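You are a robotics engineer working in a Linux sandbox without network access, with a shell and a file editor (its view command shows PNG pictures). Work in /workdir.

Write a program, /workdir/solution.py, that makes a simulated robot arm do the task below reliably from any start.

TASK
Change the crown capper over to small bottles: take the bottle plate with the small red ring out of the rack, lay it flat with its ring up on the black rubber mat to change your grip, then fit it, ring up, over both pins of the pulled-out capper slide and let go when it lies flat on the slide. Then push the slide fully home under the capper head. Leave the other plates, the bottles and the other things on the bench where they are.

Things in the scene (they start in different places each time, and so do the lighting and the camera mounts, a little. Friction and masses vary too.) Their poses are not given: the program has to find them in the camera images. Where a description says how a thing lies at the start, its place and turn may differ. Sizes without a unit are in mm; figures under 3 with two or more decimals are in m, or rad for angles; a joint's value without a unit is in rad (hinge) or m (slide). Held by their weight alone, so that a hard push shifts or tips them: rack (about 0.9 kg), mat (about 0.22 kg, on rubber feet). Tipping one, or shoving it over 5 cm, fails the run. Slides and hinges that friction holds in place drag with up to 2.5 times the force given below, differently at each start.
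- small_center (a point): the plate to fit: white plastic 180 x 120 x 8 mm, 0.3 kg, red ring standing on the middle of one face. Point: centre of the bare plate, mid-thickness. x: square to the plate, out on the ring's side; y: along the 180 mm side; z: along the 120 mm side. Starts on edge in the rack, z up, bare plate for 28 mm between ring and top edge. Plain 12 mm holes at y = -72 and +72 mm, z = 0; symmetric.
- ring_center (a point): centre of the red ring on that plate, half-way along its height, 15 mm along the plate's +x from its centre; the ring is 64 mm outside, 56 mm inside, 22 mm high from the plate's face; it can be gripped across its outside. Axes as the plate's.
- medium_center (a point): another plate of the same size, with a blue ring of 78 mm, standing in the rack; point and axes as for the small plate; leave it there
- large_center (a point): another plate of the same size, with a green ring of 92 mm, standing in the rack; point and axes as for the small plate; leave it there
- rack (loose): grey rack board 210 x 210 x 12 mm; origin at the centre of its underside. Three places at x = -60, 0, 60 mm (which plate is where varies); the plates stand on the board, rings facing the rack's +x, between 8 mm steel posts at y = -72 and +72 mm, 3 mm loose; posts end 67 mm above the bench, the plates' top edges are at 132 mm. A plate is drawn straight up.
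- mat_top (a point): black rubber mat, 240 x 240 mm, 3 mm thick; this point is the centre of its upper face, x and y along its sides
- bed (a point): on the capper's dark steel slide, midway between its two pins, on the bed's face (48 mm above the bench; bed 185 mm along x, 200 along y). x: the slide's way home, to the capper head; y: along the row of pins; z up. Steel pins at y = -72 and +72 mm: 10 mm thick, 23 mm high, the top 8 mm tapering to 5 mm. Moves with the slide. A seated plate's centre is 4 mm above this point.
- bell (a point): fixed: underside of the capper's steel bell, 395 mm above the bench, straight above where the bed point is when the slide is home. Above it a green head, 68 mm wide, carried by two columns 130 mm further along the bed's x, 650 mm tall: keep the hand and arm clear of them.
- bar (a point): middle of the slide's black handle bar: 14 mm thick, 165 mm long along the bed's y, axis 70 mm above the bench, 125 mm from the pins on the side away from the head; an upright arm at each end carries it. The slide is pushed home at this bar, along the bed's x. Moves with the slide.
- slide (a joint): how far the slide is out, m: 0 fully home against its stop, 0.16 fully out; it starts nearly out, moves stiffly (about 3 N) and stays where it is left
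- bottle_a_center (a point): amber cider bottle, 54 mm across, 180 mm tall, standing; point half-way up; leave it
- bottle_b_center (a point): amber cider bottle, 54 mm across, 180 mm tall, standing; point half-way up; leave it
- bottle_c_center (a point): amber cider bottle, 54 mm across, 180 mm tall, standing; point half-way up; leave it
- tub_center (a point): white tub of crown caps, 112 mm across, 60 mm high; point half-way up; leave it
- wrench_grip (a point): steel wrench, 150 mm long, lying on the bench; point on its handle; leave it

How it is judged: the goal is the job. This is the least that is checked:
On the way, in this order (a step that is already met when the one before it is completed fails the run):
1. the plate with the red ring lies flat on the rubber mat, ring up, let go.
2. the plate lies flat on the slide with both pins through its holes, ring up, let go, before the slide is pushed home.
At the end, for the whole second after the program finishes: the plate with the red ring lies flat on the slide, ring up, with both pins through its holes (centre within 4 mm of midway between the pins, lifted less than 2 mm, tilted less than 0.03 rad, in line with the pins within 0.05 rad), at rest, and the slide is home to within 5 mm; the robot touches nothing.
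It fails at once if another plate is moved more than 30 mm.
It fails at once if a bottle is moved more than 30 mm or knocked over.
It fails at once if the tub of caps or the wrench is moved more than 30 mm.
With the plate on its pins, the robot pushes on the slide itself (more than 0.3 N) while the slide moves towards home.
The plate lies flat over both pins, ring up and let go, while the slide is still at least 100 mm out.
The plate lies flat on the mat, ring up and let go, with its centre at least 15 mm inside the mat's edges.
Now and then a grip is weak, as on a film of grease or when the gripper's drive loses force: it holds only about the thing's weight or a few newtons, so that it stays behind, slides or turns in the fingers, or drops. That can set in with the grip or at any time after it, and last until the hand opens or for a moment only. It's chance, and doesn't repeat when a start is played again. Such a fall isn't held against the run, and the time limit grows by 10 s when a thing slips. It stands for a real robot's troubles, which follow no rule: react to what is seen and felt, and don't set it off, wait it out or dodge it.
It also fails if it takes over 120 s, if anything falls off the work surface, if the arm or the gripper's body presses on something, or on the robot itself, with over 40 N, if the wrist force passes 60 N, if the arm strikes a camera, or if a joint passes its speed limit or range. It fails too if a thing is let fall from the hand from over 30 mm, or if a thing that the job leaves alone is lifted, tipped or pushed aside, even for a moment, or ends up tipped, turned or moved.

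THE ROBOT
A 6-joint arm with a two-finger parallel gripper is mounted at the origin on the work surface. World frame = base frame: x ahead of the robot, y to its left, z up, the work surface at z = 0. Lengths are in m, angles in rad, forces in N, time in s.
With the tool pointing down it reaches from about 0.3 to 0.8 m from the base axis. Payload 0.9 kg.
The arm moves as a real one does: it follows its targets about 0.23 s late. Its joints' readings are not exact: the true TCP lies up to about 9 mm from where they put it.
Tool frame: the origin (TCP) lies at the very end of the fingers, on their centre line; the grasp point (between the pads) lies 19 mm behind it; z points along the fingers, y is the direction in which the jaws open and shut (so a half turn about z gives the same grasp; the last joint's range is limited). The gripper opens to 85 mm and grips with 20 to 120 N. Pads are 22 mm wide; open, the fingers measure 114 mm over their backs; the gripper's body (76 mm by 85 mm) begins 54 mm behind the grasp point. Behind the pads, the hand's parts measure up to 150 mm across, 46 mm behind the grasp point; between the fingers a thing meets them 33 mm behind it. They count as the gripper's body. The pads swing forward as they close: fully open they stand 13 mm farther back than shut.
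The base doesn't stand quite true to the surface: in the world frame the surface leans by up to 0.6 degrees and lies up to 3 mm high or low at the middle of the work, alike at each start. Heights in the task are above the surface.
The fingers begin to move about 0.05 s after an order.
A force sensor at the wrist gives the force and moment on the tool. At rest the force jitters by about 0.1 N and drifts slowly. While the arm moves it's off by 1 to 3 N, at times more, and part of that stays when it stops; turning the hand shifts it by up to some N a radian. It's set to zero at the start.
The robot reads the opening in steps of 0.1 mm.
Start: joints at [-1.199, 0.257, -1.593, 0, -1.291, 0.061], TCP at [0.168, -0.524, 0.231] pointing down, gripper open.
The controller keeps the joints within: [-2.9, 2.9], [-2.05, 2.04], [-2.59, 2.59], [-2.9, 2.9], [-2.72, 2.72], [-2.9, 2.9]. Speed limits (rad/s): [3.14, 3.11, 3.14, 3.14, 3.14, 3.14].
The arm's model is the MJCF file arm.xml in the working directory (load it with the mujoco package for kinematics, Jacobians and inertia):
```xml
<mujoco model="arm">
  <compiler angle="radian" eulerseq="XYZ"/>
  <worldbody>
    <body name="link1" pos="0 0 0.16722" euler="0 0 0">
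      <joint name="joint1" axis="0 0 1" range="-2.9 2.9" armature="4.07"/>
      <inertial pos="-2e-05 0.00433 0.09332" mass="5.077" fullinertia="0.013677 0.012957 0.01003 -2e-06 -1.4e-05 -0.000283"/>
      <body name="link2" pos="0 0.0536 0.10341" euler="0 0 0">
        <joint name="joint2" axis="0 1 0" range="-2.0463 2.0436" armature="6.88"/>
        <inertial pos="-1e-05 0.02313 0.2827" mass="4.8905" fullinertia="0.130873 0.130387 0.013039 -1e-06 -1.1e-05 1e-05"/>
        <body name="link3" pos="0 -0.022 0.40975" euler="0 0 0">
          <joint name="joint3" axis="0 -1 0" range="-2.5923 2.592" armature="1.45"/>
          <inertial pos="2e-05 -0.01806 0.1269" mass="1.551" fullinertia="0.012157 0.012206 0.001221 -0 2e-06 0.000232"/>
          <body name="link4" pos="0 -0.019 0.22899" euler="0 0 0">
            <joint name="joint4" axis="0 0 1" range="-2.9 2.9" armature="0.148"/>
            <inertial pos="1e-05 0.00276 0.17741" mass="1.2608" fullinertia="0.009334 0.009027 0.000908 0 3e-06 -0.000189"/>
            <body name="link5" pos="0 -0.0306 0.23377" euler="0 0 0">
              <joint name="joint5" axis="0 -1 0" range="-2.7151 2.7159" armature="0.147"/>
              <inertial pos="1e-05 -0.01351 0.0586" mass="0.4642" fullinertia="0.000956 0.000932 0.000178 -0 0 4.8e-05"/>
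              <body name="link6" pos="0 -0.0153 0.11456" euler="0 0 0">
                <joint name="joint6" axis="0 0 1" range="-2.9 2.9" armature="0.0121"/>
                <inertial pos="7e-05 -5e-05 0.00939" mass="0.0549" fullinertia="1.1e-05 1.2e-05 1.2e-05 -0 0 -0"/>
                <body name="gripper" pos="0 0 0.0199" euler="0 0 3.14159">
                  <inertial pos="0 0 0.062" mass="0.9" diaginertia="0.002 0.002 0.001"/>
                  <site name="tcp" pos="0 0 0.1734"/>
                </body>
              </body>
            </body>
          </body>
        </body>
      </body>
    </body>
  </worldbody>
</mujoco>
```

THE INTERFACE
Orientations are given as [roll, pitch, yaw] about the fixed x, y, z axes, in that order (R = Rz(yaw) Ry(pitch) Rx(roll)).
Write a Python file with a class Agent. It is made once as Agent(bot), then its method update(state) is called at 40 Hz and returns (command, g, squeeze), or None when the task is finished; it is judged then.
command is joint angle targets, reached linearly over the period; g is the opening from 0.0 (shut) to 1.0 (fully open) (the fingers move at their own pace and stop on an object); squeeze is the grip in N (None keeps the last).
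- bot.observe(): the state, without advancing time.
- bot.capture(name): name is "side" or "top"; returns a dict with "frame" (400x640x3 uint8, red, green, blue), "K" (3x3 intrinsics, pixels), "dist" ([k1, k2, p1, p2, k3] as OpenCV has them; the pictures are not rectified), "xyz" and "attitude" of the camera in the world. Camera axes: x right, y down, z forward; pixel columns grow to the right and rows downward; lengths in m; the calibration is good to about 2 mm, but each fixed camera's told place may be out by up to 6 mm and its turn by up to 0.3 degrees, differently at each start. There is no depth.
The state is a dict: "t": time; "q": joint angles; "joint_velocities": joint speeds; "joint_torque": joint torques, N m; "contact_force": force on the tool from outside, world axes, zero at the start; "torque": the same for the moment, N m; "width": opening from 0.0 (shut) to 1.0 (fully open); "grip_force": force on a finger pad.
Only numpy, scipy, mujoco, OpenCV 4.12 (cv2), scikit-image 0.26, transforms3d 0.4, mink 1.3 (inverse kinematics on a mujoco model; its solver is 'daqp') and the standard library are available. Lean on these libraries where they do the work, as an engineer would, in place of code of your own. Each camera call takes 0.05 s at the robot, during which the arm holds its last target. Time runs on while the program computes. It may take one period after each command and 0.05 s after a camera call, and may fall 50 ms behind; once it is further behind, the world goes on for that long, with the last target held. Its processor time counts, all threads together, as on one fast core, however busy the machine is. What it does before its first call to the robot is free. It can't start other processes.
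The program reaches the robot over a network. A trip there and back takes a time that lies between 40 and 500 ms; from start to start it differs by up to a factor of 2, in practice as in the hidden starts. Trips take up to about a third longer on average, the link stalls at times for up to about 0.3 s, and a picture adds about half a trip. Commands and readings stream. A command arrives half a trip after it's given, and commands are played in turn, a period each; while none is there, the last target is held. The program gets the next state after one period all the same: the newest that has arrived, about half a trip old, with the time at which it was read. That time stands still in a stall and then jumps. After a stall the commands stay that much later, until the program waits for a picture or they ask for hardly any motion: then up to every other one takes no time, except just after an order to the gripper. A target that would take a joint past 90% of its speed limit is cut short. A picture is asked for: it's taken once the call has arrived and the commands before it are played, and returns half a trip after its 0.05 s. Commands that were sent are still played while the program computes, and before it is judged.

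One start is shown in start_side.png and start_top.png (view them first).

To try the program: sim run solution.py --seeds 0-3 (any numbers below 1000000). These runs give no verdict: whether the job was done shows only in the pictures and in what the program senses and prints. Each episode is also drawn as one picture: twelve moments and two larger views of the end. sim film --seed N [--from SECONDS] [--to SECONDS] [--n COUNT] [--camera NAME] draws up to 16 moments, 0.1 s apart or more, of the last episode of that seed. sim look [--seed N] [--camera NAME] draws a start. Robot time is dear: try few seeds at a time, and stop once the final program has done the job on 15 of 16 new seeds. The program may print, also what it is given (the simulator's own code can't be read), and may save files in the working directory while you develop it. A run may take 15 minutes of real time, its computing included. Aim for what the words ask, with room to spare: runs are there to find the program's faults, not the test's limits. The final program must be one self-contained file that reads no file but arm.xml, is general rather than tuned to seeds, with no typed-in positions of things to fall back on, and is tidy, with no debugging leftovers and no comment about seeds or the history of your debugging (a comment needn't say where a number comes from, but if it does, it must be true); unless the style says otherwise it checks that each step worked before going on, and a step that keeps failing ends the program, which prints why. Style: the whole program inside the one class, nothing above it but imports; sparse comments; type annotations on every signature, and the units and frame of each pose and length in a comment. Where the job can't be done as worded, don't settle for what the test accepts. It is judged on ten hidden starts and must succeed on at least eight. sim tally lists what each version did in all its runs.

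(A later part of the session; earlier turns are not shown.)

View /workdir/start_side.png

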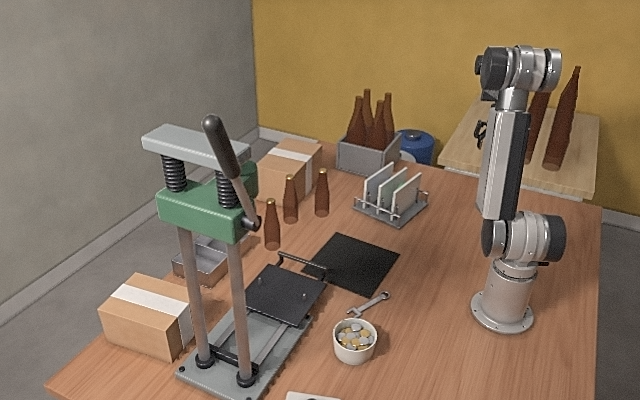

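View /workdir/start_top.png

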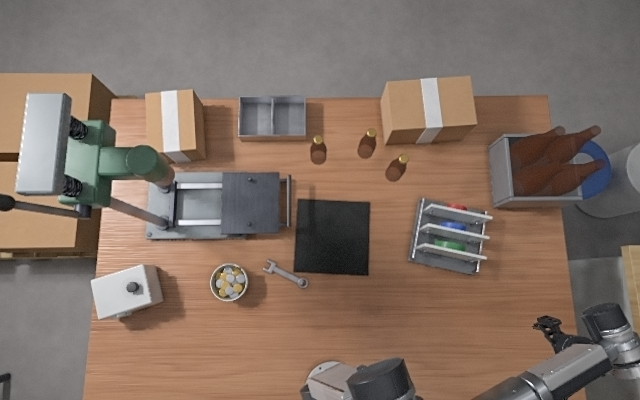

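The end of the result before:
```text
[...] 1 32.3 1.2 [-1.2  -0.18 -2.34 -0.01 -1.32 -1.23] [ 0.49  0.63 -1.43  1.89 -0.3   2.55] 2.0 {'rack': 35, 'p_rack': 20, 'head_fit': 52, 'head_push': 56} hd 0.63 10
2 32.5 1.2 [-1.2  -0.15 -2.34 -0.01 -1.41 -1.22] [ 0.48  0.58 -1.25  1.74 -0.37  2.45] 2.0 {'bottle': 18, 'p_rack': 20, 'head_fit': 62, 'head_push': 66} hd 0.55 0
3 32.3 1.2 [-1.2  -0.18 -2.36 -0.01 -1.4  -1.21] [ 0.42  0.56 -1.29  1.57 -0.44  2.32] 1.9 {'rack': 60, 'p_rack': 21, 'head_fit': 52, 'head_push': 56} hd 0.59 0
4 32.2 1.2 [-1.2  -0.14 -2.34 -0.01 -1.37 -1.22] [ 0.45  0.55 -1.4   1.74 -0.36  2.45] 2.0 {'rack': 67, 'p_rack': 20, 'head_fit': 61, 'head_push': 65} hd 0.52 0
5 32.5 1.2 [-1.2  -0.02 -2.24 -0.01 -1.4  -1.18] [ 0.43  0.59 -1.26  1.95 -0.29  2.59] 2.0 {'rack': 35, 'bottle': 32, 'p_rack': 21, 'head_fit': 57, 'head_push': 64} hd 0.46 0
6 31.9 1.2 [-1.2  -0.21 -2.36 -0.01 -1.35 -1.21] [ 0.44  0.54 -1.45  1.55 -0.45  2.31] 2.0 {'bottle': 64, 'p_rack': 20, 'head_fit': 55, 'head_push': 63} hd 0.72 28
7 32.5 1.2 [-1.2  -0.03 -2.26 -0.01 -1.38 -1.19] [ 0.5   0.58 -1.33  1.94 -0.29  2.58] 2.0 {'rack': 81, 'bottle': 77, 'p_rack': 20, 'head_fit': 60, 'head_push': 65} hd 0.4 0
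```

```bash
cd /workdir; cat solution.py tail.py > dev.py; sim run dev.py --seeds 20-27 | grep -v -e "probe False" -e drawn | cut -c1-130
```

```text
seed 20: ran (63.49 s, 0.69 s of it while the program computed)
  peaks (forces smoothed over 0.04 s; joint_speed as a share of its limit): {'wrist_N': 24.68, 'joint_speed': 0.5}
  printed:
    1.0 draw_from_rack
    8.3   yield [-4.   1.9  9.3] -> [-3.3  3.2 11.5] moved [-1. -0. -0.] w 6.6
    10.0   locate d [ 2.4  0.2 -0.6] [ 0.4  1.5 -1.2] sup 0.83 w 6.6 f 68
    10.0   locate d [ 2.7  0.1 -2.8] [ 1.2  1.  -1.2] sup 0.71 w 6.6 f 68
    10.7 lay_on_mat
    15.4   locate d [-2.  -0.5  0.9] [ 0.4 -1.7  4.5] sup 1.00 w 6.6 f 69
    18.1   probe True left 7.0 peak [-4.7 -1.8  9.9] end [-4.5 -1.4  9.3]
    23.3   locate d [ 0. -1.  1.] [-4.7 -0.   0.1] sup 0.94 w 21.9 f 0
    23.3 lift_by_ring
    31.0 fit_on_pins
    34.7   locate d [-1.5 -0.1  0.8] [-0.8  1.9  0.6] sup 0.98 w 61.9 f 77
    34.7   locate d [-1.9 -0.2  1. ] [-0.5  6.5  2.9] sup 0.98 w 61.9 f 77
    43.8   probe True left 6.5 peak [-2.3 -1.9 15.6] end [-2.4 -1.9 15.5]
    47.3   locate d [ 0.1 -0.8  0.7] [ 0.9  0.1 -0.1] sup 1.00 w 85.0 f 0
    47.3 push_home
    58.7   probe True left 17.8 peak [ -5.4 -18.8   9.3] end [ -4.3 -14.4   6.2]
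    61.9   locate d [-0.4 -0.6  7.2] [-1.   0.   0.5] sup 0.78 w 0.0 f 0
    Done at 61.9 s: plate fitted, slide home
    id 88903
seed 21: ran (56.81 s, 0.7 s of it while the program computed)
  peaks (forces smoothed over 0.04 s; joint_speed as a share of its limit): {'wrist_N': 29.12, 'joint_speed': 0.51}
  printed:
    0.6 draw_from_rack
    8.1   locate d [ 1.6  0.1 -0. ] [ 0.5  1.1 -2.9] sup 0.77 w 6.6 f 68
    8.1   locate d [1.5 0.1 0. ] [ 2.   1.1 -2.9] sup 0.77 w 6.6 f 68
    8.8 lay_on_mat
    12.9   locate d [-2.2 -1.  -1.2] [1.1 5.5 1.8] sup 1.00 w 6.6 f 69
    15.5   probe True left 6.0 peak [-4.1 -1.5  7.4] end [-3.1 -0.4  6.1]
    20.1   locate d [-0.  -0.1  1.9] [-0.8 -0.  -0. ] sup 0.94 w 21.9 f 0
    20.1 lift_by_ring
    27.0 fit_on_pins
    29.7   locate d [-1.4 -0.  -0.6] [3.  2.7 1.9] sup 0.96 w 62.0 f 77
    29.7   locate d [-1.7 -0.1 -0.4] [1.2 9.7 4. ] sup 0.96 w 62.0 f 77
    38.9   probe True left 5.5 peak [-2.2 -2.1 14.6] end [-2.1 -2.2 14.5]
    41.4   locate d [ 0.   0.5 -0.5] [-1.7  0.  -0. ] sup 0.82 w 85.0 f 0
    41.4 push_home
    52.7   probe True left 19.5 peak [ -5.5 -20.7  11. ] end [ -4.9 -19.1  10.1]
    55.3   locate d [-1.1 -0.1  1.7] [-1.2 -0.  -0.1] sup 0.67 w 0.0 f 0
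    Done at 55.3 s: plate fitted, slide home
    id 82920
seed 22: ran (61.78 s, 0.61 s of it while the program computed)
  peaks (forces smoothed over 0.04 s; joint_speed as a share of its limit): {'wrist_N': 21.33, 'joint_speed': 0.52}
  printed:
    0.8 draw_from_rack
    9.3   locate d [-1.7  0.1 -0.8] [ 0.7  1.7 -2.9] sup 0.86 w 6.6 f 68
    9.3   locate d [-1.4  0.  -2. ] [ 2.2  0.9 -3.2] sup 0.89 w 6.6 f 68
    10.0 lay_on_mat
    14.4   locate d [-1.9  2.   4.1] [ 2.3 -3.4 -3. ] sup 0.98 w 6.6 f 69
    16.9   probe True left 7.4 peak [-3.8 -2.8  8.9] end [-3.7 -2.8  8.6]
    22.1   locate d [ 0.   0.3 -0. ] [-5.4  0.  -0. ] sup 0.94 w 21.9 f 0
    22.1 lift_by_ring
    29.4 fit_on_pins
    32.5   locate d [-1.3  3.2 -2.4] [ 4.3  1.5 -0.6] sup 0.85 w 61.9 f 77
    32.5   locate d [-1.8  3.2 -2.2] [ 1.5  5.9 -4.7] sup 0.85 w 61.9 f 77
    41.7   probe True left 6.2 peak [-2.3 -1.4 15.1] end [-2.3 -1.5 14.9]
    44.8   locate d [ 0.  -0.5  0.3] [-3.5  0.  -0. ] sup 0.87 w 85.0 f 0
    44.8 push_home
    57.3   probe True left 12.1 peak [ -0.2 -16.1   5.8] end [  0.2 -15.2   5.8]
    60.1   locate d [ 0.1 -1.   4.4] [-4.7  0.5 -0.7] sup 0.95 w 0.0 f 0
    Done at 60.1 s: plate fitted, slide home
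    id 9059
seed 23: ran (60.44 s, 0.66 s of it while the program computed)
  peaks (forces smoothed over 0.04 s; joint_speed as a share of its limit): {'wrist_N': 24.94, 'joint_speed': 0.51}
  printed:
    0.8 draw_from_rack
    9.2   locate d [0.2 0.  0.1] [ 0.6  0.9 -2.6] sup 0.89 w 6.6 f 68
    9.2   locate d [0.1 0.  0.7] [ 2.4  1.  -2.9] sup 0.86 w 6.6 f 68
    9.9 lay_on_mat
    14.3   locate d [-2.7  0.8  3.1] [ 4.8 -3.5  3. ] sup 1.00 w 6.6 f 69
    16.8   probe True left 7.5 peak [-4.5 -2.7  9.5] end [-4.5 -2.4  9. ]
    21.8   locate d [ 0.  -0.7  0.8] [ 8.  -0.   0.1] sup 0.94 w 21.9 f 0
    21.8 lift_by_ring
    29.1 fit_on_pins
    32.1   locate d [-1.   0.3  1.6] [6.  3.4 1.9] sup 0.98 w 62.6 f 56
    32.1   locate d [-1.5  0.1  1.8] [-0.6 25.3  7.5] sup 0.98 w 62.6 f 56
    40.8   probe True left 7.4 peak [-1.8 -0.7  9.2] end [-1.5 -0.5  8.9]
    43.7   locate d [-0.   0.1  0.4] [-0.3  0.1 -0.1] sup 0.98 w 85.0 f 0
    43.7 push_home
    55.9   probe True left 12.4 peak [ -4.9 -19.   10.9] end [ -3.6 -15.4   8.5]
    58.8   locate d [-1.2 -0.2  8.8] [-0.1  1.6  0.2] sup 0.88 w 0.0 f 0
    Done at 58.8 s: plate fitted, slide home
    id 92894
seed 24: ran (63.92 s, 0.78 s of it while the program computed)
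  peaks (forces smoothed over 0.04 s; joint_speed as a share of its limit): {'wrist_N': 28.03, 'joint_speed': 0.51}
  printed:
    0.9 draw_from_rack
    9.3   locate d [-0.  0. -0.] [ 0.1  1.4 -2.3] sup 0.85 w 6.6 f 68
    9.3   locate d [ 0.   0.  -0.6] [ 0.1  1.3 -2.1] sup 0.86 w 6.6 f 68
    10.0 lay_on_mat
    14.3   locate d [-2.6 -0.7  0.9] [ 6.  -1.1  2.1] sup 1.00 w 6.6 f 69
    16.9   probe True left 6.9 peak [-6.5 -2.1  9.1] end [-6.3 -1.9  8.8]
    22.2   locate d [ 0.  -0.5  1.7] [ 8.1 -0.   0.1] sup 0.95 w 21.9 f 0
    22.2 lift_by_ring
    29.7 fit_on_pins
    33.0   locate d [-2.1  3.3 -4.2] [ 3.2  2.1 -4.4] sup 0.96 w 62.0 f 77
    33.0   locate d [-2.7  2.9 -4. ] [  0.6   6.4 -10.1] sup 0.98 w 62.0 f 77
    35.3   locate d [-0.4  0.1  0.2] [-1.3  2.  -0.8] sup 0.98 w 62.0 f 77
    35.3   locate d [-0.6 -0.   0.3] [-3.3  5.7 -2. ] sup 0.98 w 62.0 f 77
    44.8   probe True left 5.3 peak [-2.7 -2.6 16.1] end [-2.9 -2.6 15.8]
    48.0   locate d [ 0.  -0.2  0.1] [ 1.7  0.1 -0.1] sup 0.97 w 85.0 f 0
    48.0 push_home
    59.2   probe True left 21.1 peak [ -5.9 -18.8  10.3] end [ -3.6 -15.2   8.5]
    62.3   locate d [-1.  -0.3  1.3] [ 2.4  0.9 -1.7] sup 0.83 w 0.0 f 0
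    Done at 62.3 s: plate fitted, slide home
    id 84794
seed 25: ran (56.74 s, 0.85 s of it while the program computed)
  peaks (forces smoothed over 0.04 s; joint_speed as a share of its limit): {'wrist_N': 24.5, 'joint_speed': 0.52}
  printed:
    0.7 draw_from_rack
    8.7   locate d [ 0.9 -0.   0.1] [-1.  -1.1  2.2] sup 0.66 w 6.6 f 68
    8.7   locate d [0.8 0.  0.6] [-4.2 -1.2  2.2] sup 0.63 w 6.6 f 68
    9.3 lay_on_mat
    13.5   locate d [-2.2  1.1  1.3] [2.6 2.3 2. ] sup 0.98 w 6.6 f 69
    15.9   probe True left 6.9 peak [-4.  -1.5  7.2] end [-3.6 -0.8  6.3]
    20.7   locate d [-0.  -0.8  1.3] [ 4.3 -0.  -0.1] sup 0.93 w 21.9 f 0
    20.7 lift_by_ring
    27.7 fit_on_pins
    30.4   locate d [-1.7  1.5 -2.7] [ 8.8  3.6 -1.8] sup 0.96 w 62.0 f 77
    30.4   locate d [-2.4  1.1 -2.5] [ 5.3 14.4 -2.6] sup 0.94 w 62.0 f 77
    39.6   probe True left 5.6 peak [-2.1 -0.  13.8] end [-2.   0.  13.6]
    42.4   locate d [-0.   0.4  0.1] [ 1.3  0.1 -0.1] sup 0.97 w 85.0 f 0
    42.4 push_home
    52.5   probe True left 27.3 peak [ -8.3 -18.4   8.2] end [ -5.4 -14.5   6.9]
    55.2   locate d [-0.7  0.5  3.1] [-3.3  1.6  1.1] sup 0.90 w 0.0 f 0
    Done at 55.2 s: plate fitted, slide home
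    id 40768
seed 26: ran (56.88 s, 0.68 s of it while the program computed)
  peaks (forces smoothed over 0.04 s; joint_speed as a share of its limit): {'wrist_N': 25.8, 'joint_speed': 0.51}
  printed:
    0.6 draw_from_rack
    7.7   locate d [-0.6  0.1 -0.4] [ 0.6  0.9 -1.8] sup 0.74 w 6.6 f 68
    7.7   locate d [-0.2  0.  -4.1] [ 2.7  0.9 -1.5] sup 0.69 w 6.6 f 68
    8.3 lay_on_mat
    12.6   locate d [-3.   0.5  2.1] [-0.6  3.2  0.5] sup 1.00 w 6.6 f 69
    14.9   probe True left 7.5 peak [-4.2 -1.9  6.6] end [-3.7 -1.6  6.1]
    19.4   locate d [ 0.  -0.9  1.3] [ 3.9 -0.   0. ] sup 0.95 w 21.9 f 0
    19.4 lift_by_ring
    26.3 fit_on_pins
    28.9   locate d [-1.5  1.7 -2. ] [3.9 2.8 0.6] sup 0.96 w 62.0 f 77
    28.9   locate d [-2.   1.5 -1.8] [1.8 9.4 0.2] sup 0.96 w 62.0 f 77
    38.2   probe True left 5.3 peak [-3.7 -1.8 12. ] end [-3.7 -1.9 11.8]
    40.7   locate d [-0.   0.  -0.6] [-6.3  0.  -0.1] sup 0.97 w 85.0 f 0
    40.7 push_home
    52.8   probe True left 14.2 peak [ -5.2 -18.    8.3] end [ -4.4 -14.3   6.7]
    55.4   locate d [-1.6 -0.4  4.5] [-4.5 -0.5  1. ] sup 0.78 w 0.0 f 0
    Done at 55.4 s: plate fitted, slide home
    id 30567
seed 27: ran (67.57 s, 0.71 s of it while the program computed)
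  peaks (forces smoothed over 0.04 s; joint_speed as a share of its limit): {'wrist_N': 30.53, 'joint_speed': 0.56}
  printed:
    0.7 draw_from_rack
    8.1   yield [-6.1  1.9  9.5] -> [-1.3  0.1  0.8] moved [-1.5  0.2 -0. ] w 7.8
    The grip on the plate's edge is weak: gripping again
    11.6   locate None
    11.6   locate d [  4.7   0.4 -24.1] [0.7 1.3 0.2] sup 0.67 w 0.0 f 0
    The grip on the plate's edge is weak: gripping again
    17.0   locate d [4.1 0.2 0.3] [-0.2  0.2 -1.1] sup 0.82 w 6.6 f 68
    17.0   locate d [4.  0.3 0.6] [-2.   0.2 -0.7] sup 0.82 w 6.6 f 68
    17.7 lay_on_mat
    22.1   locate d [-1.  -0.3  0.4] [ 5.5 -0.2 -2.3] sup 0.88 w 6.6 f 69
    24.4   probe True left 7.2 peak [-5.4 -3.7  8.9] end [-5.  -3.   8.7]
    29.3   locate d [ 0.1 -0.5  1.1] [-1.3  0.   0.1] sup 0.98 w 21.9 f 0
    29.3 lift_by_ring
    36.4 fit_on_pins
    39.1   locate d [-1.1 -1.3  0.3] [7.8 2.3 3.8] sup 1.00 w 62.0 f 77
    39.1   locate d [-1.5 -1.3  0.6] [ 2.4 16.4  9.4] sup 1.00 w 62.0 f 77
    48.1   probe True left 6.3 peak [-3.3 -2.6 14.8] end [-3.1 -2.6 14.7]
    51.0   locate d [-0.  -0.2  0.5] [-6.   0.1 -0.1] sup 1.00 w 85.0 f 0
    51.0 push_home
    63.4   probe True left 12.2 peak [ -7.2 -20.6  14. ] end [ -6.3 -15.7  10.2]
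    66.0   locate d [-0.8 -1.6  4.4] [-5.5  1.4 -0.1] sup 0.94 w 0.0 f 0
    Done at 66.0 s: plate fitted, slide home
    id 74536
8 run
```

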